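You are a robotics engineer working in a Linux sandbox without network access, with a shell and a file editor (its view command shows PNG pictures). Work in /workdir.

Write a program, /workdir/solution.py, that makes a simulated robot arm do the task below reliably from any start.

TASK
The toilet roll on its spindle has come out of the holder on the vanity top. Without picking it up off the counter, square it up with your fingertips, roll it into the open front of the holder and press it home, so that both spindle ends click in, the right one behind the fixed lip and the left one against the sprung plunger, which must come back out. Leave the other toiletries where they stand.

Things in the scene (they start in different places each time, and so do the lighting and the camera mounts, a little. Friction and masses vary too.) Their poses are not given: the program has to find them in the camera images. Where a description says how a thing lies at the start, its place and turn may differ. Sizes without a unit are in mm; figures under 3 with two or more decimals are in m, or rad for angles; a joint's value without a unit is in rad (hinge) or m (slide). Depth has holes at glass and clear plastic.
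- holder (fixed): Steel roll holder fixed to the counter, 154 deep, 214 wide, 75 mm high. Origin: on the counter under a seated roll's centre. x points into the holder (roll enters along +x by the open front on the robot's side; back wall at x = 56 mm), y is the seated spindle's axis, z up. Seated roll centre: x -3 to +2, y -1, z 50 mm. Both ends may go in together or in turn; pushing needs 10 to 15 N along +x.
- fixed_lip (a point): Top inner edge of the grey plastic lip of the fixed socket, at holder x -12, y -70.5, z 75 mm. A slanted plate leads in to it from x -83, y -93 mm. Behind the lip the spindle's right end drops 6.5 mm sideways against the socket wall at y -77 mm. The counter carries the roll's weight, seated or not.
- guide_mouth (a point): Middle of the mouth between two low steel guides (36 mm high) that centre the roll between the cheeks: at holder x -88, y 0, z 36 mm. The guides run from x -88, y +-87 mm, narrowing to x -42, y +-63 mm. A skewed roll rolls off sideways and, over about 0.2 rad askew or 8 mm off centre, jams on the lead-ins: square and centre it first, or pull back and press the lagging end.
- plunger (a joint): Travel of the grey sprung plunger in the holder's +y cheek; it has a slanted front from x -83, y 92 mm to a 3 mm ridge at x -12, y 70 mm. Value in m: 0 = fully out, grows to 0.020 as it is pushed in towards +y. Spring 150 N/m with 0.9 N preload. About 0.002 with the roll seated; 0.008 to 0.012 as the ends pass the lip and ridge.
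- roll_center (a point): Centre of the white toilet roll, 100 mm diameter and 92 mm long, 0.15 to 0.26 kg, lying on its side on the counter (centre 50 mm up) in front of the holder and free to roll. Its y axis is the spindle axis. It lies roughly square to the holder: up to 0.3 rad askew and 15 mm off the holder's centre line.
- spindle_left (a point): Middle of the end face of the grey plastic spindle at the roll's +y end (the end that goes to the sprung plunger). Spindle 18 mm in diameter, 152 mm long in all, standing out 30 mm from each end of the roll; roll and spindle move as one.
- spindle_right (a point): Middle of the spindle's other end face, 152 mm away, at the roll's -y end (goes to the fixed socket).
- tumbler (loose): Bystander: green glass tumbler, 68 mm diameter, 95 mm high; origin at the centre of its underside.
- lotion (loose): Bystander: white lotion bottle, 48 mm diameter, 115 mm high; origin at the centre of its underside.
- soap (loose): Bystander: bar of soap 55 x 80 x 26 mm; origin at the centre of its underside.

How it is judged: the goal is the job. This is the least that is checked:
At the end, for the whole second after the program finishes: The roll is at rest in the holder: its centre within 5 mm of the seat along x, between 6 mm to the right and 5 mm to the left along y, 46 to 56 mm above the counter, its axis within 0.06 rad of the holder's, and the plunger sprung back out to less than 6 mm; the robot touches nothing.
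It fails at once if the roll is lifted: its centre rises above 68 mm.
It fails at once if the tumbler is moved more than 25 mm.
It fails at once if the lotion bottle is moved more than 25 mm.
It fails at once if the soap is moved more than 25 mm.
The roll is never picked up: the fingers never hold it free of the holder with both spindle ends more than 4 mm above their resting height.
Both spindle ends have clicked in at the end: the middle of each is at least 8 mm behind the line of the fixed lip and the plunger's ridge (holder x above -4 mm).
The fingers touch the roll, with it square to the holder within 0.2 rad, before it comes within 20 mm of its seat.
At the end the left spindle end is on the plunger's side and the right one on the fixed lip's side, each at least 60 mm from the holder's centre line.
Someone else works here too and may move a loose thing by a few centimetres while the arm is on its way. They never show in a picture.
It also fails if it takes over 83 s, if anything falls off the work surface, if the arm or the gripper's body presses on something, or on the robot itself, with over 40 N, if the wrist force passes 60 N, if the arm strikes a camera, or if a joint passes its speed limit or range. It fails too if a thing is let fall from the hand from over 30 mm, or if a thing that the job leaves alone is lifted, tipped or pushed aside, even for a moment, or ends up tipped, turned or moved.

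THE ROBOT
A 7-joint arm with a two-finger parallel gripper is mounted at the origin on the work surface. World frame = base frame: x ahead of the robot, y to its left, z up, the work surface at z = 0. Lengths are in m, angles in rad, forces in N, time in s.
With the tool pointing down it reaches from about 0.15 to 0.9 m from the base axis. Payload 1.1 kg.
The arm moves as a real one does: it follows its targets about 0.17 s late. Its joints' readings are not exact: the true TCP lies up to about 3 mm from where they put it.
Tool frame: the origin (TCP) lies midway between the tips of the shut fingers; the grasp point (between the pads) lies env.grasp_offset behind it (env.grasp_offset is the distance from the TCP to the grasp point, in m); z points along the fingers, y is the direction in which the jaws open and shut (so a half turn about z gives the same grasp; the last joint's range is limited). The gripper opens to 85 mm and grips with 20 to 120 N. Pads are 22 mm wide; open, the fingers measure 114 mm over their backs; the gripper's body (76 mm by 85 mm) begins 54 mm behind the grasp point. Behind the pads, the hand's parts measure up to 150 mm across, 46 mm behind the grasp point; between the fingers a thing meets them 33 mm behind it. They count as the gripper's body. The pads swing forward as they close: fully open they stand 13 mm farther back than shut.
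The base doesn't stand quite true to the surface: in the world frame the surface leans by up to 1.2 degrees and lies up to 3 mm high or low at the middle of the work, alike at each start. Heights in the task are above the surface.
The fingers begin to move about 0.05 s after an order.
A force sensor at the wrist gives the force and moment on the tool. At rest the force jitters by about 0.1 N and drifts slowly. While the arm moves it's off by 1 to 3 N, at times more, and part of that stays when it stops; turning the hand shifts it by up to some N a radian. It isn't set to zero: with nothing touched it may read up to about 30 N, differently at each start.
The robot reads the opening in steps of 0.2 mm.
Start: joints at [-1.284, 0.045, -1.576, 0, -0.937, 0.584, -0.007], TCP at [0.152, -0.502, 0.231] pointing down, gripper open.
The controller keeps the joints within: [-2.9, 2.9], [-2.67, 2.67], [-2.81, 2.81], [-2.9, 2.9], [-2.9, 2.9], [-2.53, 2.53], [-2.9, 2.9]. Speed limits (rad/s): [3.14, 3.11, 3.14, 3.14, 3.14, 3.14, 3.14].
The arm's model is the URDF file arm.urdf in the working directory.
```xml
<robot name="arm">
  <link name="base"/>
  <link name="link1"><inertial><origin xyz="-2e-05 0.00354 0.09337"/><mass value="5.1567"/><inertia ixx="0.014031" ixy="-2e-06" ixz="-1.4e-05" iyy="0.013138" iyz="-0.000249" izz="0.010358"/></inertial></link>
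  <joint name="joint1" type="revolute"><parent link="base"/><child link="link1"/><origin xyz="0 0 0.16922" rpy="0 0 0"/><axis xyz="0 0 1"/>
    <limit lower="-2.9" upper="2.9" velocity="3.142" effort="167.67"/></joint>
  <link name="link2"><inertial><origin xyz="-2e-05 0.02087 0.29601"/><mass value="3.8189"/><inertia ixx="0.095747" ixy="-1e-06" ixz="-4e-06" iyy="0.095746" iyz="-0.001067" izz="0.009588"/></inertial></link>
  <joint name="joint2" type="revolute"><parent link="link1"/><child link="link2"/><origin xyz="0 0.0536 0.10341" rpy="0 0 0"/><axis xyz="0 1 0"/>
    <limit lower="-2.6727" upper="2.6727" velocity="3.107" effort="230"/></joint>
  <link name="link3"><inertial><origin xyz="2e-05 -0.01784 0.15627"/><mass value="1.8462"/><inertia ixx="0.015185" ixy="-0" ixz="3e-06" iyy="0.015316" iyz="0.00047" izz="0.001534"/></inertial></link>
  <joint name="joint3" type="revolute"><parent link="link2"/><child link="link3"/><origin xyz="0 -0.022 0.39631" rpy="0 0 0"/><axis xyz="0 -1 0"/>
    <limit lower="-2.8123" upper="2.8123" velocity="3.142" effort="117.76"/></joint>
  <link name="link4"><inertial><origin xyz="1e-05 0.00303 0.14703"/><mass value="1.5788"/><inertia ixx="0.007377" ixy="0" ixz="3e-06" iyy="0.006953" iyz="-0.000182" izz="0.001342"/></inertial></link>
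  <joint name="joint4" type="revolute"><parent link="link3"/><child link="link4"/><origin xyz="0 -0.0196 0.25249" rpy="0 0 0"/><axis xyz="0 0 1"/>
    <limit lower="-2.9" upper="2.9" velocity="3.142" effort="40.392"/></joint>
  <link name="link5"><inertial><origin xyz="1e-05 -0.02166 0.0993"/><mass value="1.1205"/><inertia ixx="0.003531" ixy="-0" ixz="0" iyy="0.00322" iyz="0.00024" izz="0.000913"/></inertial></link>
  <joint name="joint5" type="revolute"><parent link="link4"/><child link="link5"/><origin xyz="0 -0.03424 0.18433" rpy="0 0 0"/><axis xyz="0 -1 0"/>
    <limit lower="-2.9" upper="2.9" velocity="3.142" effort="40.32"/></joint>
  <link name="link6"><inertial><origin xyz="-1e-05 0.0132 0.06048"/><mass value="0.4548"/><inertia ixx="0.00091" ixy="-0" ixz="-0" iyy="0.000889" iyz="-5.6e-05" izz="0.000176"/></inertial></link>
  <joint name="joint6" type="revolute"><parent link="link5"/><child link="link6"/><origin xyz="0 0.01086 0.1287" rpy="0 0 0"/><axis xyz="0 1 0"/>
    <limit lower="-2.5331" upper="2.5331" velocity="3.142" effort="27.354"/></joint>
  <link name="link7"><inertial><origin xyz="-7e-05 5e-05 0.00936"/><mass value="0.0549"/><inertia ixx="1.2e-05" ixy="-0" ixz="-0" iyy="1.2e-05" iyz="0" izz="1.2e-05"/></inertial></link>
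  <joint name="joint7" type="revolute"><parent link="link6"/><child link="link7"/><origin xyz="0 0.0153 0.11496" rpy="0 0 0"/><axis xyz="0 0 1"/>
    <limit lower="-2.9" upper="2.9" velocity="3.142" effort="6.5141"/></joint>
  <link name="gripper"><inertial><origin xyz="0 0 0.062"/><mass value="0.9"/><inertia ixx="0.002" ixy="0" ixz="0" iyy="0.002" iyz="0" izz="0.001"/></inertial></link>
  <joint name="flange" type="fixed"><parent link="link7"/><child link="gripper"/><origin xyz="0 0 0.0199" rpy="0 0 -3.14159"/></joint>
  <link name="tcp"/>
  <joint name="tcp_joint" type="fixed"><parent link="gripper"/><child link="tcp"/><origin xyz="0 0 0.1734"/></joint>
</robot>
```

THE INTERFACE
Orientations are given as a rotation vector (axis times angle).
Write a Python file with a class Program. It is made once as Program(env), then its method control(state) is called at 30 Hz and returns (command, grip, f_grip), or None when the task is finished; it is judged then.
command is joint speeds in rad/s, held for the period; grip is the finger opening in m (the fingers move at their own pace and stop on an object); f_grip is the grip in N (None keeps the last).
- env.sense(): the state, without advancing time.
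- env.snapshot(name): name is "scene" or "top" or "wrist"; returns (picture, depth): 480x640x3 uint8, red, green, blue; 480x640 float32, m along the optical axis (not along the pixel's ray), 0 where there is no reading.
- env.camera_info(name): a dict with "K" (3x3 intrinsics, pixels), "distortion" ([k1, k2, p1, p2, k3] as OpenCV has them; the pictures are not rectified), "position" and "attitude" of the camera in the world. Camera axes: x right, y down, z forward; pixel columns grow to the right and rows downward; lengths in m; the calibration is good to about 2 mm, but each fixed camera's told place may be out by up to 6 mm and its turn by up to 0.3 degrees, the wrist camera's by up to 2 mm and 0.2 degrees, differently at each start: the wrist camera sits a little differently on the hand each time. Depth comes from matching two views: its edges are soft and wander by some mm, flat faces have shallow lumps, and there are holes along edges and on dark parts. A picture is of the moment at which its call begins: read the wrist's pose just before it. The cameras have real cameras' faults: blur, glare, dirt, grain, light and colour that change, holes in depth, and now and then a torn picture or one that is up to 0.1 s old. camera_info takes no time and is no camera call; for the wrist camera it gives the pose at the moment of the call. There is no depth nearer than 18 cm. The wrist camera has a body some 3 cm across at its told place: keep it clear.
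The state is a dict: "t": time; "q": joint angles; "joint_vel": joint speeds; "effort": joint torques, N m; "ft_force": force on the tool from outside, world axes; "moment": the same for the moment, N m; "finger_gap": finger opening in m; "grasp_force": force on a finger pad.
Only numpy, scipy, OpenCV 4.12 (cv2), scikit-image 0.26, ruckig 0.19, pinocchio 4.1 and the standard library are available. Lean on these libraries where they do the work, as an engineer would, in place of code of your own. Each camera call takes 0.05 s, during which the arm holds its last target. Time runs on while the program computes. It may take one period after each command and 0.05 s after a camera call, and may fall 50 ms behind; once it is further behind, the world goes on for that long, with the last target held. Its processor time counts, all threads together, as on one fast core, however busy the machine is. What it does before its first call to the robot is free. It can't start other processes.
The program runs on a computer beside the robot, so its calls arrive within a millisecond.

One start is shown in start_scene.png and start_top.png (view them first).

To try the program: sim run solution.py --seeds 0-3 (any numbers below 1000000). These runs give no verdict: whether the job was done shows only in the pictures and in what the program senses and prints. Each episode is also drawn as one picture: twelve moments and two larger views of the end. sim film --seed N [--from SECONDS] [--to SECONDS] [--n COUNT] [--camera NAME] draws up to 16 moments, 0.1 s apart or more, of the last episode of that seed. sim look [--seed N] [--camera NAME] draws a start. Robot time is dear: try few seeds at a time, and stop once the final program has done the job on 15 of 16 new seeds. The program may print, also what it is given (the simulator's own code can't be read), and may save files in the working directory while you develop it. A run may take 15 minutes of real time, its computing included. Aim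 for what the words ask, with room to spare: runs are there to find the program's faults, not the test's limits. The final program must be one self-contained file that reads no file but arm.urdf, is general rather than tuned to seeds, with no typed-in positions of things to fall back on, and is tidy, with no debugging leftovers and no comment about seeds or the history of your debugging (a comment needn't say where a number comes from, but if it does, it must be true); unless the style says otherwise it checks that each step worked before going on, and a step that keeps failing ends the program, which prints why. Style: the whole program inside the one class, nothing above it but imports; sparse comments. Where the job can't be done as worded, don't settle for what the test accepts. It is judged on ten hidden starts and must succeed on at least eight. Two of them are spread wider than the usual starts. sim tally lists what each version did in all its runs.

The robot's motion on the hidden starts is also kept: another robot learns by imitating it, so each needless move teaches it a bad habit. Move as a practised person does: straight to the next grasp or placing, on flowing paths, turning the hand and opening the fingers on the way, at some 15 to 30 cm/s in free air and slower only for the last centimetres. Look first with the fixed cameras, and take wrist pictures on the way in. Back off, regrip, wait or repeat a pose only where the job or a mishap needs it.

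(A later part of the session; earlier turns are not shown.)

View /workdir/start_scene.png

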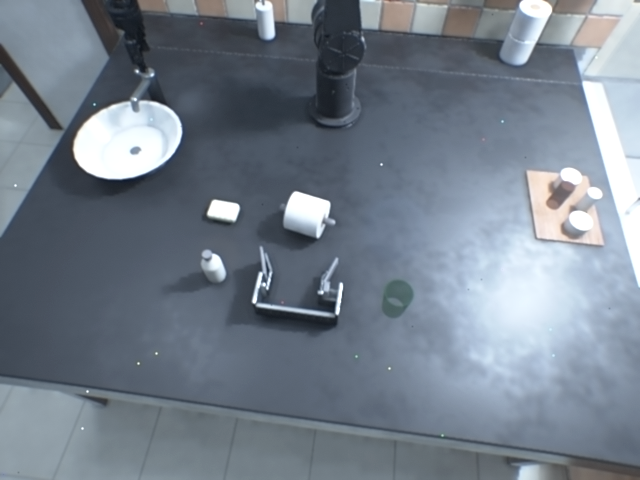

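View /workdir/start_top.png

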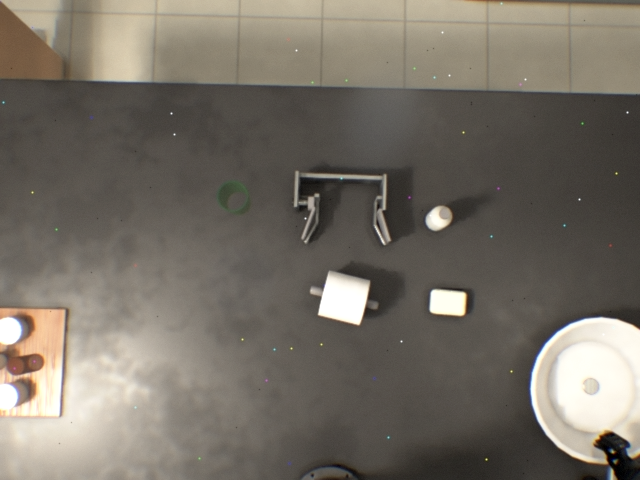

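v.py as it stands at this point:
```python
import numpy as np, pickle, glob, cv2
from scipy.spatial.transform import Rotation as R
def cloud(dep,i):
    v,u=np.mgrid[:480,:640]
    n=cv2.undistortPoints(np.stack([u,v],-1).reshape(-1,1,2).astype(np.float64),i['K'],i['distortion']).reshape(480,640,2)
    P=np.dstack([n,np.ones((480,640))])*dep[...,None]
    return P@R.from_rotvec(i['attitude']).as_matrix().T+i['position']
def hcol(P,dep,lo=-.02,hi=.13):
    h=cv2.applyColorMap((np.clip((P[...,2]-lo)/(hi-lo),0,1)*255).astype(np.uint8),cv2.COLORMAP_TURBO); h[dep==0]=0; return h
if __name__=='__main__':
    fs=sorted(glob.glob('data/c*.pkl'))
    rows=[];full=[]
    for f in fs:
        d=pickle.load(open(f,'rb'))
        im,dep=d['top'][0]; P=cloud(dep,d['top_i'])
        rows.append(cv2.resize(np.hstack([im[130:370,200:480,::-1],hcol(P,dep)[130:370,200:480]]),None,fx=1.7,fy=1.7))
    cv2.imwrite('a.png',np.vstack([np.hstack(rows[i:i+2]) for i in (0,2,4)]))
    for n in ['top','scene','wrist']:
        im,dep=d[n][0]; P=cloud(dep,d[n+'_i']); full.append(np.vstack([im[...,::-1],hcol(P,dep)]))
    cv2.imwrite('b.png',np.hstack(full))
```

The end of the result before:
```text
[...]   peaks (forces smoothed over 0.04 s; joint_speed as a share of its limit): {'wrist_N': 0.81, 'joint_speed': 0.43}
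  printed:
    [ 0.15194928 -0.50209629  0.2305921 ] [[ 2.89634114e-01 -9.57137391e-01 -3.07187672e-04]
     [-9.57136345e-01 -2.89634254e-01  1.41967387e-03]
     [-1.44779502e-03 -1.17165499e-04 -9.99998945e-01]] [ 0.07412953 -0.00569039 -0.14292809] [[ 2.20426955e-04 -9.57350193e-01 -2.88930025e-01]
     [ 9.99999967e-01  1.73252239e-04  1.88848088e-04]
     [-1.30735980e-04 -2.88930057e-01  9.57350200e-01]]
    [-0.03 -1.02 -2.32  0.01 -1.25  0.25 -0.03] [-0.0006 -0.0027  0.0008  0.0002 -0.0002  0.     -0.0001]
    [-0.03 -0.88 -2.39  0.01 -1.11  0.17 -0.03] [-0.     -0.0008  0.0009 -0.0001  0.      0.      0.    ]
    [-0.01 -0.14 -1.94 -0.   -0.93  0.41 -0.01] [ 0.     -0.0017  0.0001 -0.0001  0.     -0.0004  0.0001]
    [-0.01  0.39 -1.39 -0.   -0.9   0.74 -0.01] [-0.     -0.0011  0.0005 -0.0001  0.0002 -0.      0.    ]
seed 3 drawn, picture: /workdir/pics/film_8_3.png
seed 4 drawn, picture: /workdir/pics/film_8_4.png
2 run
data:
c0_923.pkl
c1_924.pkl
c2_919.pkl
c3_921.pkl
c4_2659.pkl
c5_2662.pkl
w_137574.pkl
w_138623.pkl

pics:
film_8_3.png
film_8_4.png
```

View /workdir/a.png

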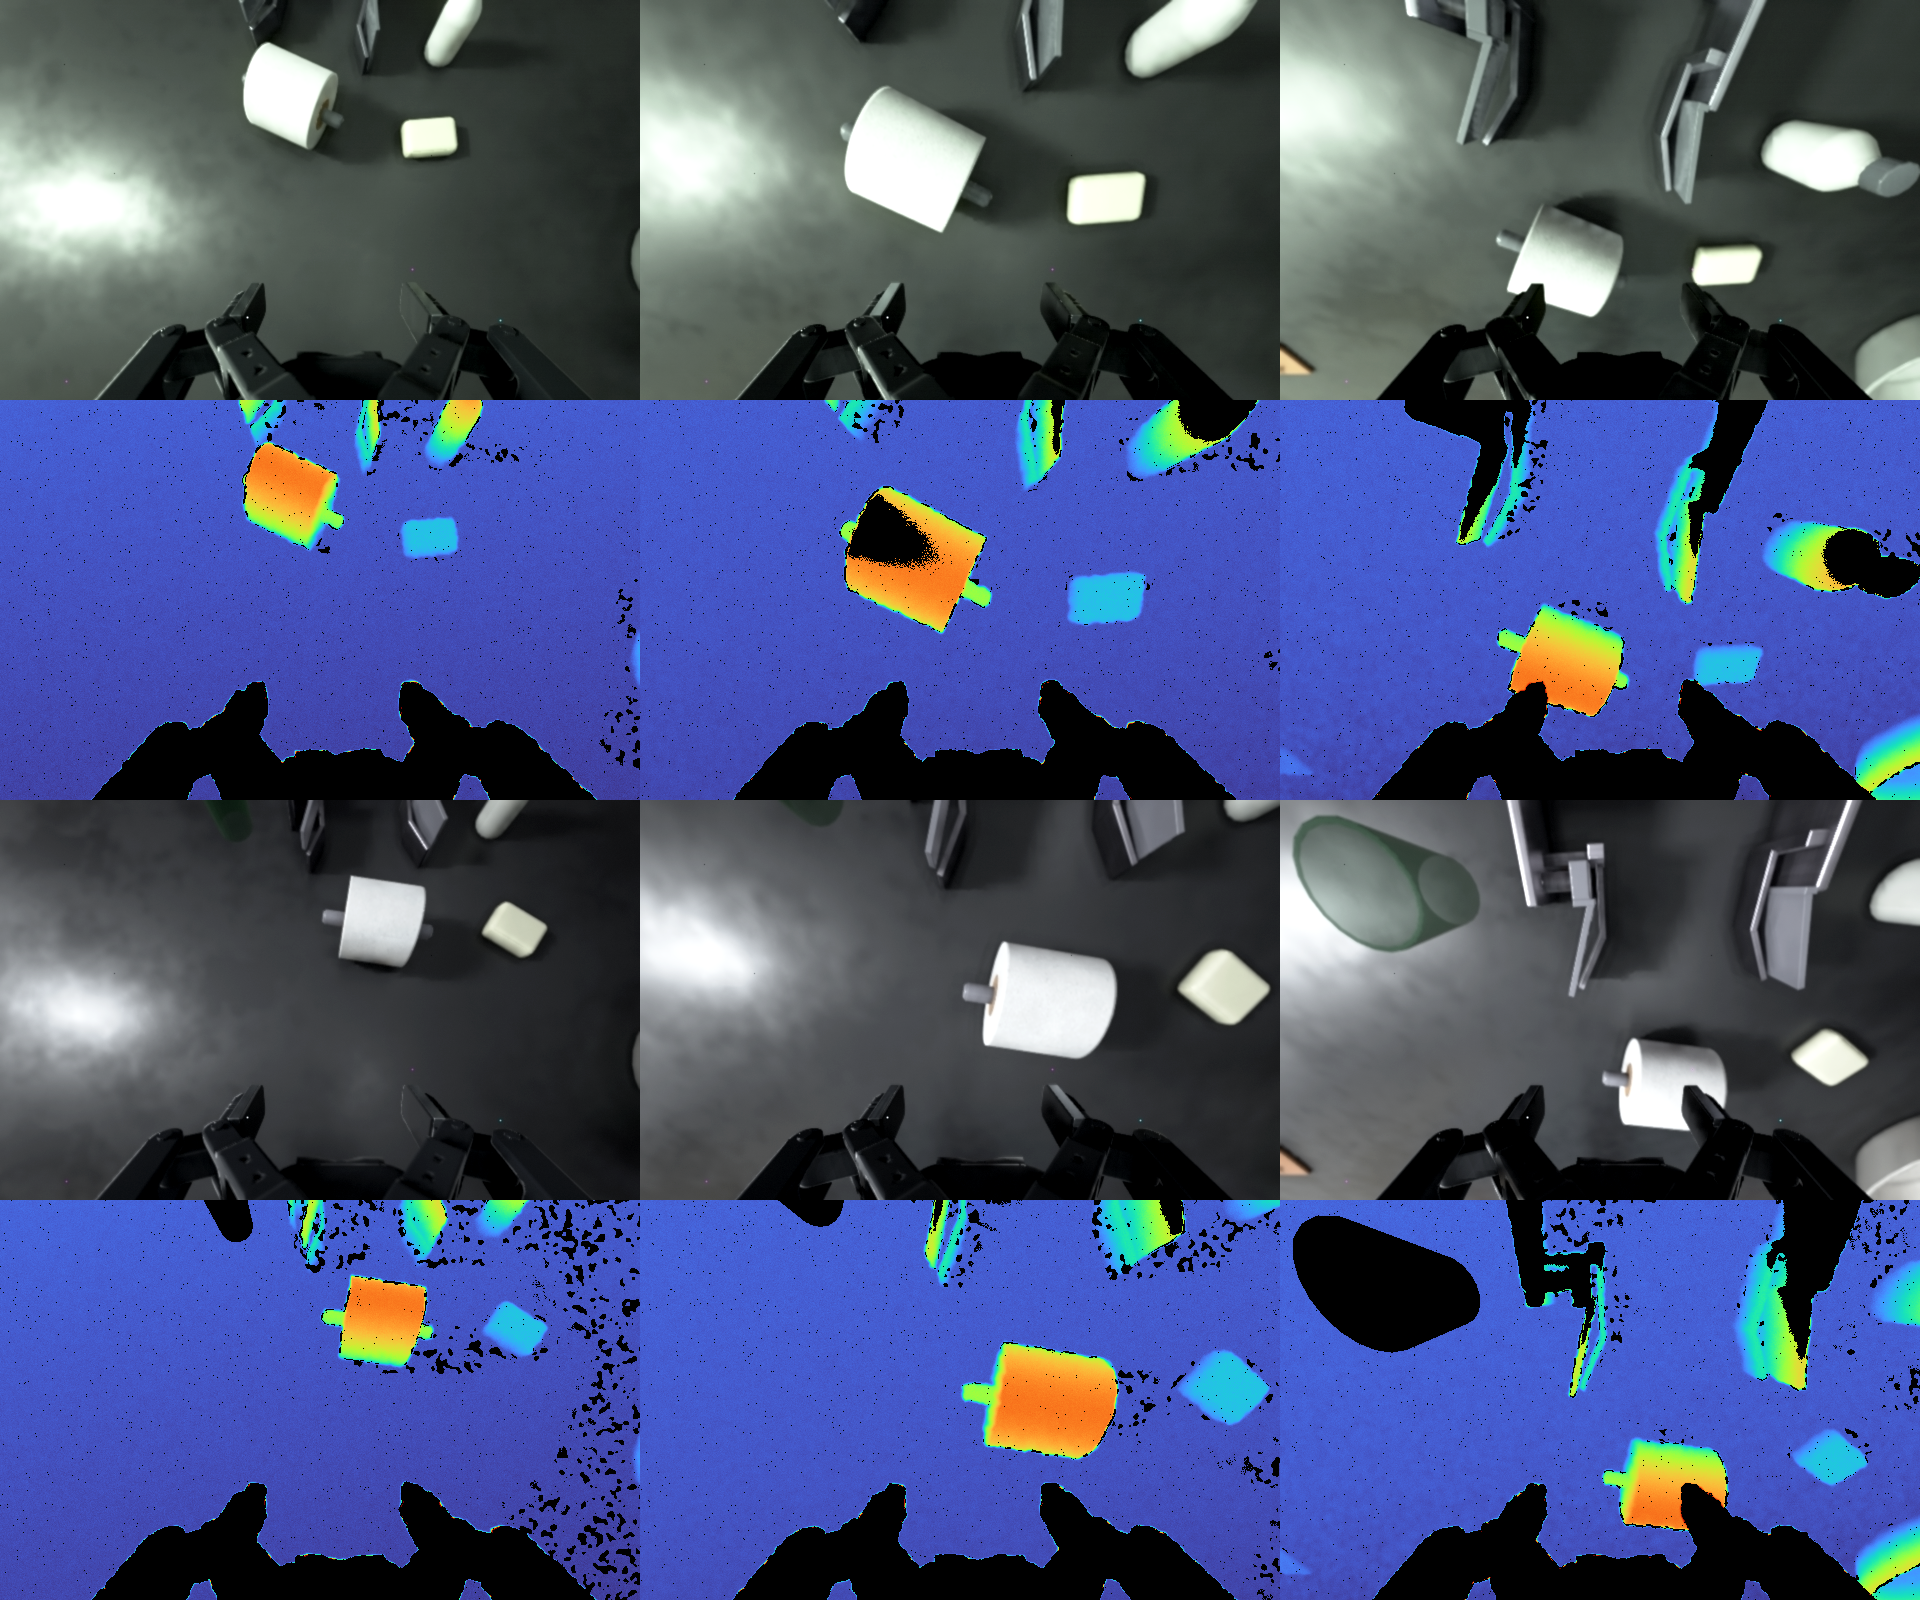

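```bash
cd /workdir; cat > per.py <<'E'
from v import *
import time
def plane(P):
    P=P[(abs(P[:,2])<.035)&(P[:,0]>.15)&(P[:,0]<.85)&(abs(P[:,1])<.35)]
    A=np.c_[P[:,:2],np.ones(len(P))]; k=np.ones(len(P),bool)
    for t in (.012,.006,.004,.003):
        c=np.linalg.lstsq(A[k],P[k,2],rcond=None)[0]; k=abs(A@c-P[:,2])<t
    return c
W=[((60,-85),(60,115)),((64,-86),(-20,-86)),((64,116),(-20,116)),((-12,-73),(-83,-95)),((-12,73),(-83,95)),((-3,75),(-3,112))]
def coarse(im,dep,i):
    P=cloud(dep,i)[dep>0]; c=plane(P[::11]); h=P[:,2]-P[:,:2]@c[:2]-c[2]
    g=.004; o=np.array([.15,-.45]); ij=((P[:,:2]-o)/g).round().astype(int); k=(ij>=0).all(1)&(ij<[200,225]).all(1)
    H=np.zeros((200,225),np.float32); np.maximum.at(H,tuple(ij[k].T),h[k])
    M=((H>.03)&(H<.085)).astype(np.float32); best=(-1,)
    for a in np.arange(-.8,.81,.04):
        T=np.zeros((75,75),np.uint8); Rm=np.array([[np.cos(a),-np.sin(a)],[np.sin(a),np.cos(a)]])
        for s in W:
            p=((np.array(s)@Rm.T/4+37)[:,::-1]*16).astype(int); cv2.line(T,tuple(p[0]),tuple(p[1]),255,2,cv2.LINE_AA,4)
        r=cv2.matchTemplate(M,cv2.GaussianBlur(T.astype(np.float32),(0,0),1),cv2.TM_CCOEFF_NORMED); _,m,_,l=cv2.minMaxLoc(r)
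        if m>best[0]: best=(m,np.r_[o+(np.array(l[::-1])+37)*g,a])
    return c,best
def rect(im,i,c,pose,z,sc=3):
    y,x=np.meshgrid(np.arange(140,-120,-1/sc),np.arange(90,-110,-1/sc)); a=pose[2]
    X=pose[0]+(x*np.cos(a)-y*np.sin(a))/1e3; Y=pose[1]+(x*np.sin(a)+y*np.cos(a))/1e3
    P=np.dstack([X-c[0]*z,Y-c[1]*z,X*c[0]+Y*c[1]+c[2]+z]); Q=(P-i['position'])@R.from_rotvec(i['attitude']).as_matrix()
    n=Q[...,:2]/Q[...,2:]; r=(n**2).sum(-1,keepdims=True); n=n*(1+i['distortion'][0]*r+i['distortion'][1]*r*r); K=i['K']
    o=cv2.remap(im[...,::-1],(n[...,0]*K[0,0]+K[0,2]).astype('f'),(n[...,1]*K[1,1]+K[1,2]).astype('f'),cv2.INTER_CUBIC)
    o=(255*(o/255.)**.7).astype(np.uint8)
    for xx in range(-100,90,20):
        for yy in range(-100,140,20): cv2.circle(o,((140-yy)*sc,(90-xx)*sc),1+(xx==0 or yy==0),(0,0,255),-1)
    return o
if __name__=='__main__':
  rows=[]
  for f in sorted(glob.glob('data/c*.pkl')):
    d=pickle.load(open(f,'rb')); t=time.time(); c,b=coarse(*d['top'][0],d['top_i']); print(c.round(4),b,time.time()-t)
    rows.append(rect(np.median([x[0] for x in d['top']],0).astype(np.uint8),d['top_i'],c,b[1],.075))
  cv2.imwrite('a.png',np.vstack([np.hstack(rows[i:i+2]) for i in (0,2,4)]))
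  for f in sorted(glob.glob('data/w*.pkl')):
    log,pics=pickle.load(open(f,'rb'))
    for p in pics[:8]+pics[8::3]: c=plane(cloud(p[2],p[3])[p[2]>0][::5]); print(p[0],c.round(4),(c@[.5,0,1]).round(4))
E
python per.py
```

View /workdir/a.png

```text
[ 0.0097 -0.0085 -0.0041] (0.7251074314117432, array([ 0.674, -0.062,  0.04 ])) 0.1707019805908203
[ 0.0133 -0.0016 -0.0049] (0.7100764513015747, array([ 0.702, -0.062, -0.24 ])) 0.16332626342773438
[ 0.0091 -0.003  -0.0012] (0.6916168928146362, array([ 0.722, -0.01 , -0.28 ])) 0.15744638442993164
[ 0.0109  0.0008 -0.0018] (0.7250800132751465, array([0.666, 0.214, 0.28 ])) 0.14075279235839844
[ 0.01   -0.0019 -0.0113] (0.6338160037994385, array([ 0.682,  0.002, -0.28 ])) 0.11995506286621094
[ 0.0095 -0.0012 -0.0039] (0.7599406242370605, array([ 0.67 ,  0.134, -0.12 ])) 0.13011384010314941
top [ 0.0103 -0.002  -0.0114] -0.0062
scene [ 0.0083 -0.0046 -0.0061] -0.0019
wrist [ 0.0099  0.0009 -0.0109] -0.0059
top [ 0.0094 -0.0022 -0.011 ] -0.0063
scene [ 0.0082 -0.0049 -0.0059] -0.0018
wrist [ 0.0099  0.001  -0.0109] -0.0059
top [ 0.009  -0.0021 -0.0109] -0.0064
scene [ 0.008  -0.0047 -0.0056] -0.0016
wrist [ 0.0097  0.0013 -0.0109] -0.006
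wrist [ 0.0097  0.0016 -0.0107] -0.0058
top [ 0.0096 -0.0088 -0.0041] 0.0007
scene [ 0.0122 -0.0053 -0.0206] -0.0145
wrist [ 0.01    0.0022 -0.0106] -0.0055
top [ 0.0088 -0.0091 -0.0036] 0.0008
scene [ 0.0123 -0.0049 -0.0204] -0.0143
wrist [ 0.01    0.0023 -0.0103] -0.0053
top [ 0.0084 -0.0088 -0.0035] 0.0007
scene [ 0.0121 -0.0047 -0.0206] -0.0145
wrist [ 0.0098  0.0022 -0.0099] -0.005
wrist [ 0.0097  0.002  -0.0096] -0.0048
```

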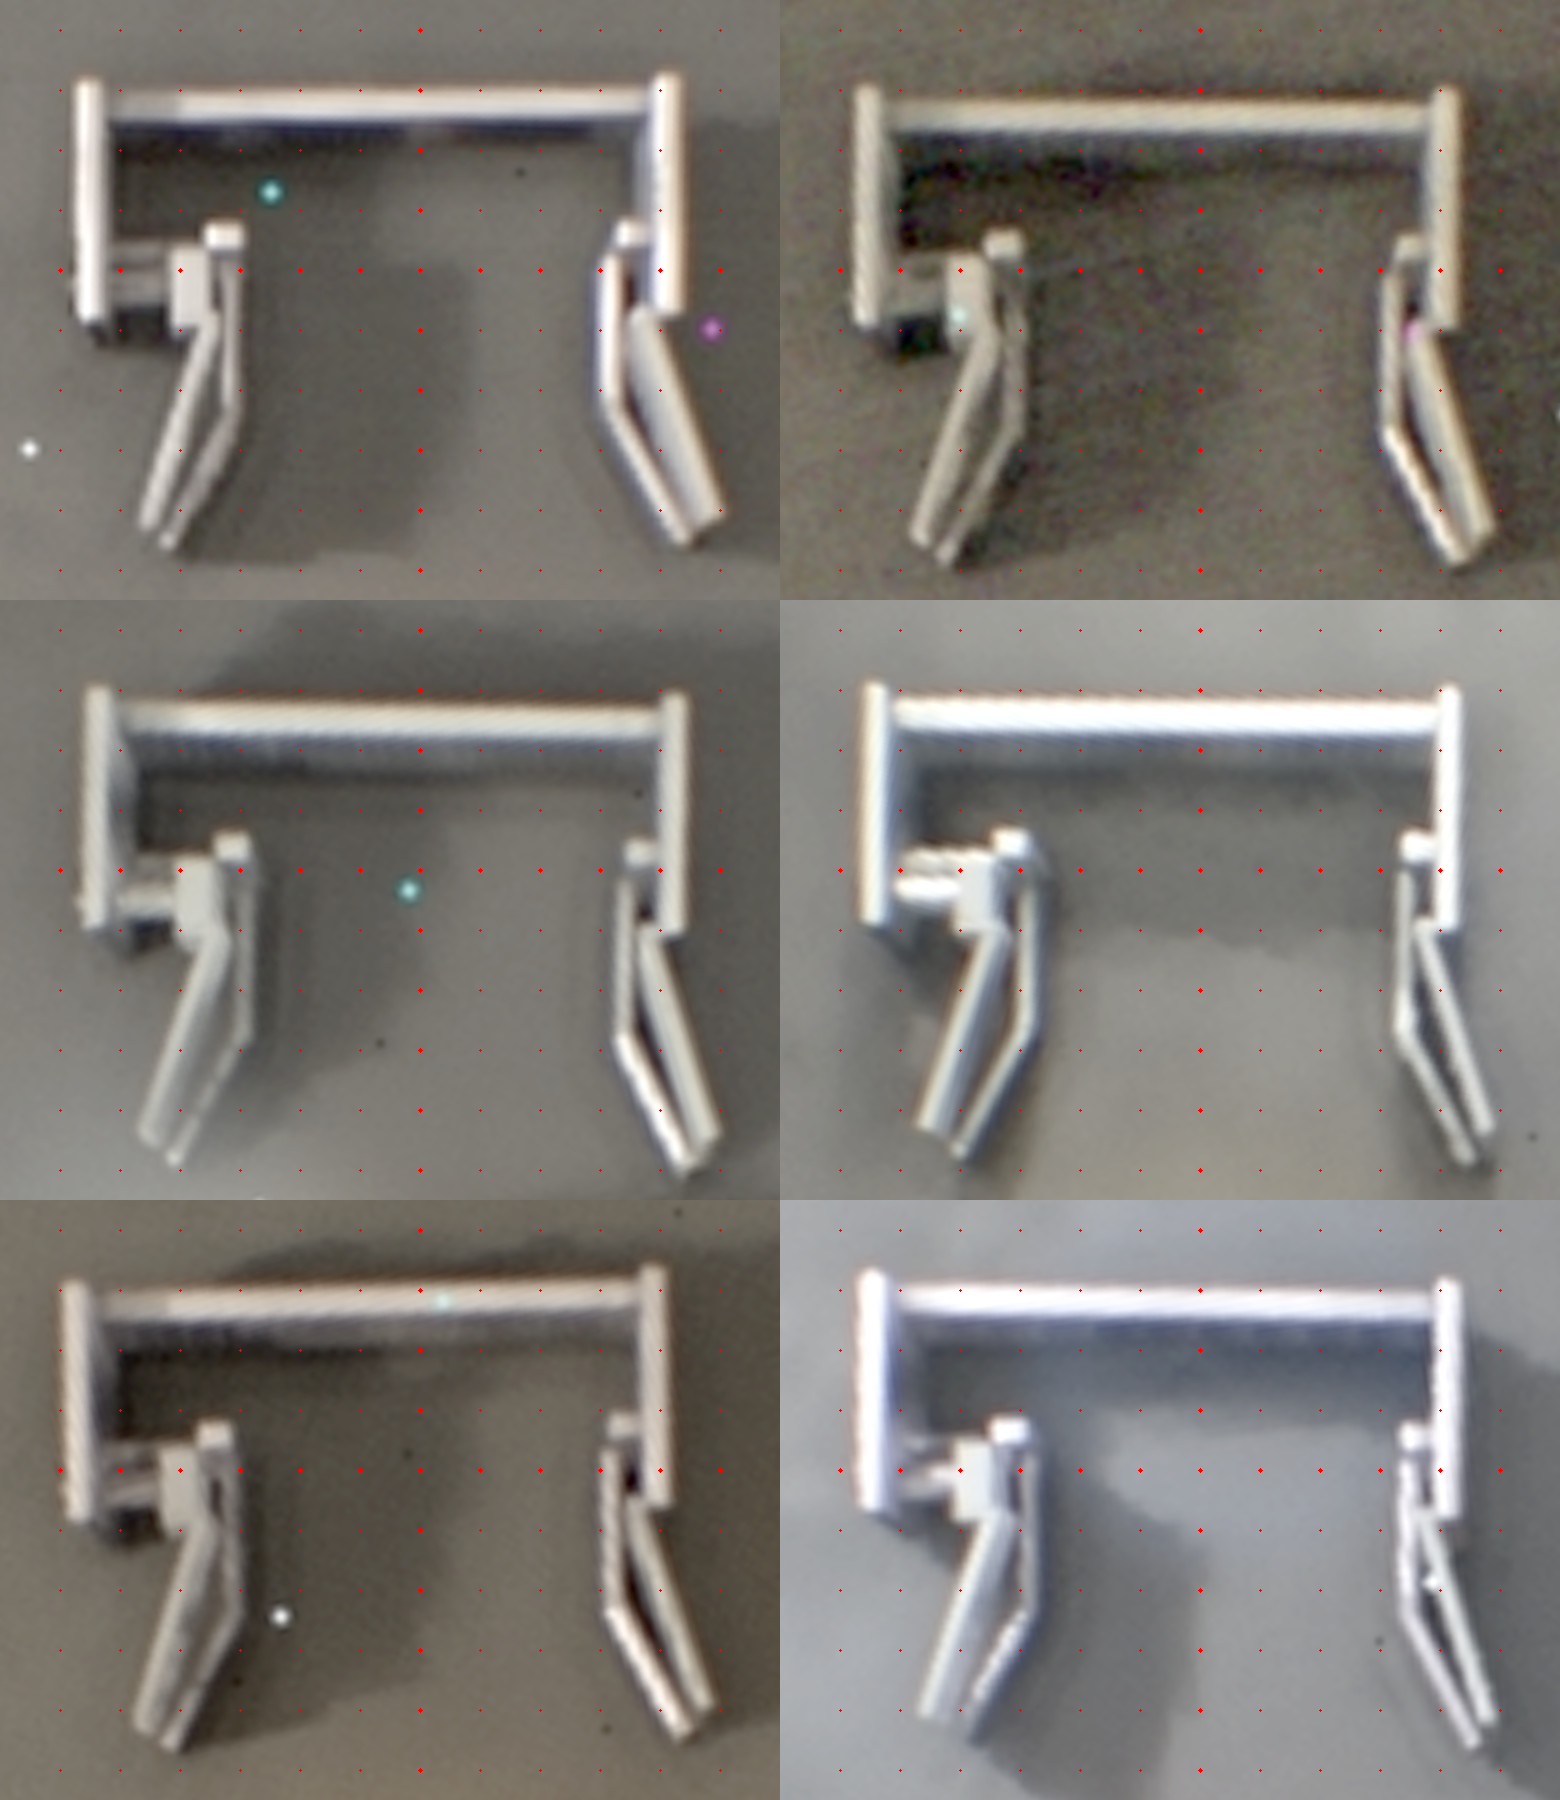

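```bash
cd /workdir; cat > vis.txt <<'E'
    WALLS=[((60,-81),(60,112)),((66,-81),(-14,-81)),((66,113),(-14,113)),((-12,-73),(-83,-95)),((-12,73),(-83,95)),((-3,75),(-3,112))]
    def cloud(s,dep,i,step=1):
        v,u=np.nonzero(dep[::step,::step]); v,u=v*step,u*step
        n=cv2.undistortPoints(np.stack([u,v],-1)[:,None].astype(np.float32),i['K'],i['distortion'])[:,0]
        return (np.c_[n,np.ones(len(n))]*dep[v,u,None])@Rot.from_rotvec(i['attitude']).as_matrix().T+i['position']
    def plane(s,P):
        P=P[(abs(P[:,2])<.035)&(P[:,0]>.15)&(P[:,0]<.85)&(abs(P[:,1])<.35)]
        A=np.c_[P[:,:2],np.ones(len(P))]; k=np.ones(len(P),bool)
        for t in (.012,.006,.004,.003):
            c=np.linalg.lstsq(A[k],P[k,2],rcond=None)[0]; k=abs(A@c-P[:,2])<t
        return c
    def coarse(s,im,dep,i):
        P=s.cloud(dep,i); c=s.plane(P[::11]); h=P[:,2]-P[:,:2]@c[:2]-c[2]
        g=.004; o=np.array([.15,-.45]); ij=((P[:,:2]-o)/g).round().astype(int); k=(ij>=0).all(1)&(ij<[200,225]).all(1)
        H=np.zeros((200,225),np.float32); np.maximum.at(H,tuple(ij[k].T),h[k])
        M=((H>.03)&(H<.085)).astype(np.float32); best=(-1,)
        for a in np.arange(-.8,.81,.04):
            T=np.zeros((75,75),np.uint8); Rm=np.array([[np.cos(a),-np.sin(a)],[np.sin(a),np.cos(a)]])
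            for w in s.WALLS:
                p=((np.array(w)@Rm.T/4+37)[:,::-1]*16).astype(int); cv2.line(T,tuple(p[0]),tuple(p[1]),255,2,cv2.LINE_AA,4)
            r=cv2.matchTemplate(M,cv2.GaussianBlur(T.astype(np.float32),(0,0),1),cv2.TM_CCOEFF_NORMED); _,m,_,l=cv2.minMaxLoc(r)
            if m>best[0]: best=(m,np.r_[o+(np.array(l[::-1])+37)*g,a])
        hp=best[1]
        B=cv2.morphologyEx((H>.075).astype(np.uint8),cv2.MORPH_CLOSE,np.ones((3,3)));B=cv2.morphologyEx(B,cv2.MORPH_OPEN,np.ones((5,5)))
        for ct in cv2.findContours(B,cv2.RETR_EXTERNAL,cv2.CHAIN_APPROX_NONE)[0]:
            ce,sz,a=cv2.minAreaRect(np.ascontiguousarray(ct[:,0,::-1])); p=o+np.array(ce)*g
            if min(sz)*g>.065 and max(sz)*g<.115 and np.hypot(*(p-hp[:2]))<.35:
                rp=np.r_[p,hp[2]+(np.radians(a)-hp[2]+np.pi/4)%(np.pi/2)-np.pi/4]
        return c,hp,rp
    def place(s,pose,pts,c):
        ca,sa=np.cos(pose[2]),np.sin(pose[2]); pts=np.asarray(pts)
        x=pose[0]+ca*pts[...,0]-sa*pts[...,1]; y=pose[1]+sa*pts[...,0]+ca*pts[...,1]; z=pts[...,2]
        return np.stack([x-c[0]*z,y-c[1]*z,c[0]*x+c[1]*y+c[2]+z],-1)
    def proj(s,P,i):
        Q=(P-i['position'])@pin.exp3(i['attitude']); n=Q[...,:2]/Q[...,2:]; r=(n**2).sum(-1,keepdims=True); d=i['distortion']
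        return n*(1+r*(d[0]+r*d[1]))*np.diag(i['K'])[:2]+i['K'][:2,2]
    def rel(s,a,b):
        d=b[:2]-a[:2]; ca,sa=np.cos(a[2]),np.sin(a[2]); return np.array([ca*d[0]+sa*d[1],-sa*d[0]+ca*d[1],b[2]-a[2]])
    def outline(s,pose,i,c):
        e=s.rel(pose,np.r_[i['position'][:2],0]); ez=i['position'][2]-s.place(pose,[0,0,.05],c)[2]
        mid=np.arctan2(ez,e[0]); half=np.arccos(.05/np.hypot(ez,e[0])); pts=[];tan=[]
        for a in (mid-half,mid+half):
            y=np.linspace(-.04,.04,16); pts.append(np.c_[y*0+.05*np.cos(a),y,y*0+.05+.05*np.sin(a)]); tan.append(np.tile([0,1.,0],(16,1)))
        for sd in (-1,1):
            a=mid+np.linspace(-.9,.9,16)*half if sd*e[1]<.046 else mid+np.pi+np.linspace(-.9,.9,16)*(np.pi-half)
            pts.append(np.c_[.05*np.cos(a),a*0+sd*.046,.05+.05*np.sin(a)]); tan.append(np.c_[-np.sin(a),a*0,np.cos(a)])
        return np.vstack(pts),np.vstack(tan)
    def fitroll(s,im,i,c,pose,reach=(.015,.008,.004),dbg=None):
        G=cv2.GaussianBlur(np.sqrt(cv2.medianBlur(cv2.cvtColor(im,cv2.COLOR_RGB2GRAY),3).astype('f')),(0,0),.8)
        for r in reach:
            pts,tan=s.outline(pose,i,c); uv=s.proj(s.place(pose,pts,c),i); t=s.proj(s.place(pose,pts+1e-3*tan,c),i)-uv
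            sc=np.median(np.linalg.norm(t,axis=1))*1e3
            n=t[:,::-1]*[1,-1]/np.linalg.norm(t,axis=1)[:,None]; n*=np.sign(((uv-uv.mean(0))*n).sum(1))[:,None]
            L=max(3,r*sc); k=np.arange(-L,L,.25); S=(uv[:,None]+n[:,None]*k[:,None]).astype('f')
            f=lambda S:cv2.remap(G,S.astype('f'),None,cv2.INTER_CUBIC,borderMode=cv2.BORDER_REPLICATE)
            g=f(S-n[:,None])-f(S+n[:,None]); off=k[g.argmax(1)]; w0=np.clip(g.max(1)/1.5,0,1)
            J=np.stack([((s.proj(s.place(pose+d,pts,c),i)-uv)*n).sum(1)/1e-4 for d in np.eye(3)*1e-4],1)
            d=np.zeros(3)
            for sg in np.geomspace(L,.7,8):
                w=w0/(1+((off-J@d)/sg)**2); d=np.linalg.solve(J.T@(J*w[:,None])+1e-3*np.eye(3),J.T@(w*off))
            pose=pose+d
        res=off-J@d
        if dbg is not None:
            for p in s.proj(s.place(pose,pts,c),i): cv2.circle(dbg,tuple((p*16).astype(int)),16,(0,0,255),-1,shift=4)
        s.res=np.median(res.reshape(4,16),1)/sc*1e3
        return pose,((abs(res)<1.5)&(w0>.3)).mean()
E
cat base.py vis.txt > e2.py; cat >> e2.py <<'E'
    tag='p'
    def run(s):
        np.set_printoptions(precision=3,suppress=True,linewidth=200)
        s.Rd=np.diag([1,-1,-1.]); im,dep,i=s.snap('top'); ct,hp,rp=s.coarse(im,dep,i); rp,q=s.fitroll(im,i,ct,rp); print(hp,rp,q,s.rel(hp,rp))
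        c=np.array([.0099,.0015,-.0106]); s.grip=.062
        for p,t,T in [([-.05,0.,.2],.29,3),([-.2,0,.2],.5,1.2)]:
            yield from s.move(s.place(hp,p,c),s.ori(hp[2],t),T); yield from s.wait(.6); im,dep,i=s.snap('wrist')
        rp,q=s.fitroll(im,i,c,rp,(.04,.02,.008,.004)); print(rp,q,s.res,s.rel(hp,rp))
        r=s.rel(hp,rp); x=r[0]-.085; Z=.040
        yield from s.move(s.place(hp,[x-.02,r[1],.11],c),s.ori(hp[2],.5),1)
        yield from s.move(s.place(hp,[x,r[1],Z],c),s.ori(hp[2],.5),1); yield from s.wait(.5); f0=s.st['ft_force']; print(s.q)
        for k in range(12):
            x+=.008
            yield from s.move(s.place(hp,[x,r[1],Z],c),s.ori(hp[2],.5),.2,True)
            im,dep,i=s.snap('wrist'); rp,q=s.fitroll(im,i,c,rp); tp=s.rel(hp,s.pics[-1][5][0])
            print(tp[:2]*1e3,s.rel(hp,rp)*[1e3,1e3,1],q,s.res,s.st['ft_force']-f0)
        for k in range(4):
            yield from s.wait(.3)
            im,dep,i=s.snap('wrist'); rp,q=s.fitroll(im,i,c,rp); tp=s.rel(hp,s.pics[-1][5][0])
            print(tp[:2]*1e3,s.rel(hp,rp)*[1e3,1e3,1],q,s.res,s.st['ft_force']-f0)
E
sim run e2.py --seeds 3-4
```

```text
seed 3: ran (13.86 s, 0.11 s of it while the program computed)
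  peaks (forces smoothed over 0.04 s; joint_speed as a share of its limit): {'wrist_N': 2.12, 'joint_speed': 0.26}
  printed:
    [ 0.674 -0.062  0.   ] [ 0.466 -0.076 -0.153] 1.0 [-0.208 -0.014 -0.153]
    [ 0.467 -0.068 -0.152] 1.0 [0.549 0.559 0.594 0.534] [-0.207 -0.006 -0.152]
    [-0.41  -0.524 -2.556  0.313 -0.727 -0.057 -0.613]
    [-291.263   -5.462] [-205.926   -8.86    -0.159] 0.484375 [1.763 0.218 0.347 2.308] [-0.536  0.072 -0.133]
    [-282.343   -5.479] [-206.276   -8.854   -0.154] 0.46875 [2.891 0.095 0.271 2.473] [ 0.325  0.089 -0.399]
    [-273.788   -6.266] [-206.517   -8.81    -0.155] 0.484375 [2.608 0.027 0.347 2.301] [-0.246 -0.157 -0.101]
    [-265.698   -6.583] [-204.398   -8.092   -0.137] 0.46875 [2.21  0.104 0.457 2.512] [-1.093  0.034  0.507]
    [-257.589   -6.623] [-198.261   -4.897   -0.079] 0.4375 [2.148 0.106 0.632 2.216] [-1.527 -0.727  0.978]
    [-249.593   -6.584] [-192.458   -1.406   -0.022] 0.3125 [2.099 0.167 1.194 1.709] [-1.044 -0.957  1.233]
    [-241.801   -6.392] [-185.665    0.22     0.002] 0.296875 [2.072 0.153 1.378 1.575] [-1.449  0.167  1.019]
    [-233.631   -6.505] [-177.478    0.206    0.003] 0.28125 [1.944 0.168 1.416 1.468] [-1.561  0.5    0.908]
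    [-225.604   -6.533] [-169.491    0.119    0.002] 0.28125 [2.    0.171 1.454 1.497] [-2.016 -0.297  1.191]
    [-217.56    -6.562] [-161.46     0.046    0.002] 0.28125 [2.14  0.132 1.343 1.539] [-1.527  0.473  1.137]
    [-209.497   -6.621] [-153.405    0.028    0.001] 0.296875 [2.23  0.1   1.343 1.624] [-1.651  0.381  0.9  ]
    [-201.317   -6.697] [-145.263   -0.052    0.002] 0.28125 [2.242 0.125 1.416 1.533] [-1.789  0.358  1.449]
    [-195.411   -6.759] [-139.303   -0.046    0.001] 0.28125 [2.019 0.144 1.609 1.418] [-1.435  0.156  0.927]
    [-195.384   -6.717] [-139.265   -0.048    0.003] 0.328125 [2.056 0.141 1.484 1.422] [-1.352 -0.052  0.618]
    [-195.562   -6.676] [-139.429   -0.075    0.003] 0.328125 [1.943 0.124 1.389 1.547] [-1.671 -0.306  1.232]
    [-195.577   -6.664] [-139.454   -0.044    0.001] 0.328125 [1.971 0.105 1.463 1.485] [-1.383 -0.329  0.835]
seed 4: ran (13.81 s, 0.06 s of it while the program computed)
  peaks (forces smoothed over 0.04 s; joint_speed as a share of its limit): {'wrist_N': 3.57, 'joint_speed': 0.32}
  printed:
    [ 0.682  0.002 -0.28 ] [ 0.499  0.049 -0.442] 1.0 [-0.188 -0.006 -0.162]
    [ 0.502  0.049 -0.443] 1.0 [0.235 0.27  0.233 0.271] [-0.186 -0.005 -0.163]
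    [ 0.511 -0.302 -2.449 -0.553 -0.675  0.031  1.165]
    [-270.026   -6.075] [-185.995   -6.362   -0.165] 0.953125 [-0.352 -0.218 -0.471 -0.622] [-0.086  0.141  0.179]
    [-261.004   -5.844] [-185.564   -6.233   -0.164] 1.0 [ 0.157  0.288 -0.245 -0.522] [-0.606 -0.27  -0.095]
    [-252.782   -4.864] [-185.713   -6.244   -0.167] 1.0 [-0.112  0.044 -0.335 -0.521] [-0.19  -0.204  0.15 ]
    [-245.1     -5.152] [-183.26    -5.408   -0.14 ] 0.96875 [-0.13  -0.048 -0.363 -0.524] [-2.044 -0.402  1.852]
    [-236.917   -4.741] [-176.842   -2.27    -0.089] 1.0 [-0.051 -0.034 -0.341 -0.365] [-1.941 -0.4    1.748]
    [-228.877   -4.609] [-170.957    0.829   -0.033] 1.0 [-0.057 -0.023 -0.291 -0.368] [-1.789 -0.797  1.944]
    [-220.675   -4.155] [-163.923    3.019   -0.   ] 1.0 [ 0.042  0.102 -0.227 -0.225] [-1.713 -0.126  2.108]
    [-212.734   -4.301] [-155.99     2.925   -0.   ] 1.0 [-0.042  0.1   -0.197 -0.337] [-2.522  0.472  2.023]
    [-204.792   -4.515] [-148.091    2.666    0.002] 1.0 [-0.051  0.097 -0.231 -0.228] [-2.138  0.299  2.135]
    [-196.814   -4.575] [-140.08    2.59    0.  ] 1.0 [ 0.064  0.127 -0.208 -0.246] [-1.899  0.252  1.813]
    [-188.839   -4.597] [-132.082    2.523    0.001] 0.984375 [ 0.095  0.112 -0.229 -0.216] [-2.107  0.066  2.021]
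    [-180.811   -4.581] [-124.074    2.528    0.001] 1.0 [ 0.103  0.099 -0.225 -0.222] [-2.288  0.902  2.449]
    [-174.991   -4.622] [-118.303    2.469    0.001] 0.9375 [-0.098 -0.021 -0.193 -0.099] [-2.256  0.594  2.193]
    [-174.912   -4.633] [-118.186    2.473    0.001] 0.953125 [-0.059  0.106 -0.144 -0.136] [-2.331  0.43   2.298]
    [-174.812   -4.575] [-118.111    2.464    0.001] 0.953125 [-0.075 -0.037 -0.197 -0.152] [-2.367  0.336  2.533]
    [-174.837   -4.601] [-118.179    2.463    0.001] 0.9375 [-0.1   -0.022 -0.232 -0.184] [-2.236  0.631  2.518]
seed 3 drawn, picture: /workdir/pics/film_10_3.png
seed 4 drawn, picture: /workdir/pics/film_10_4.png
2 run
```

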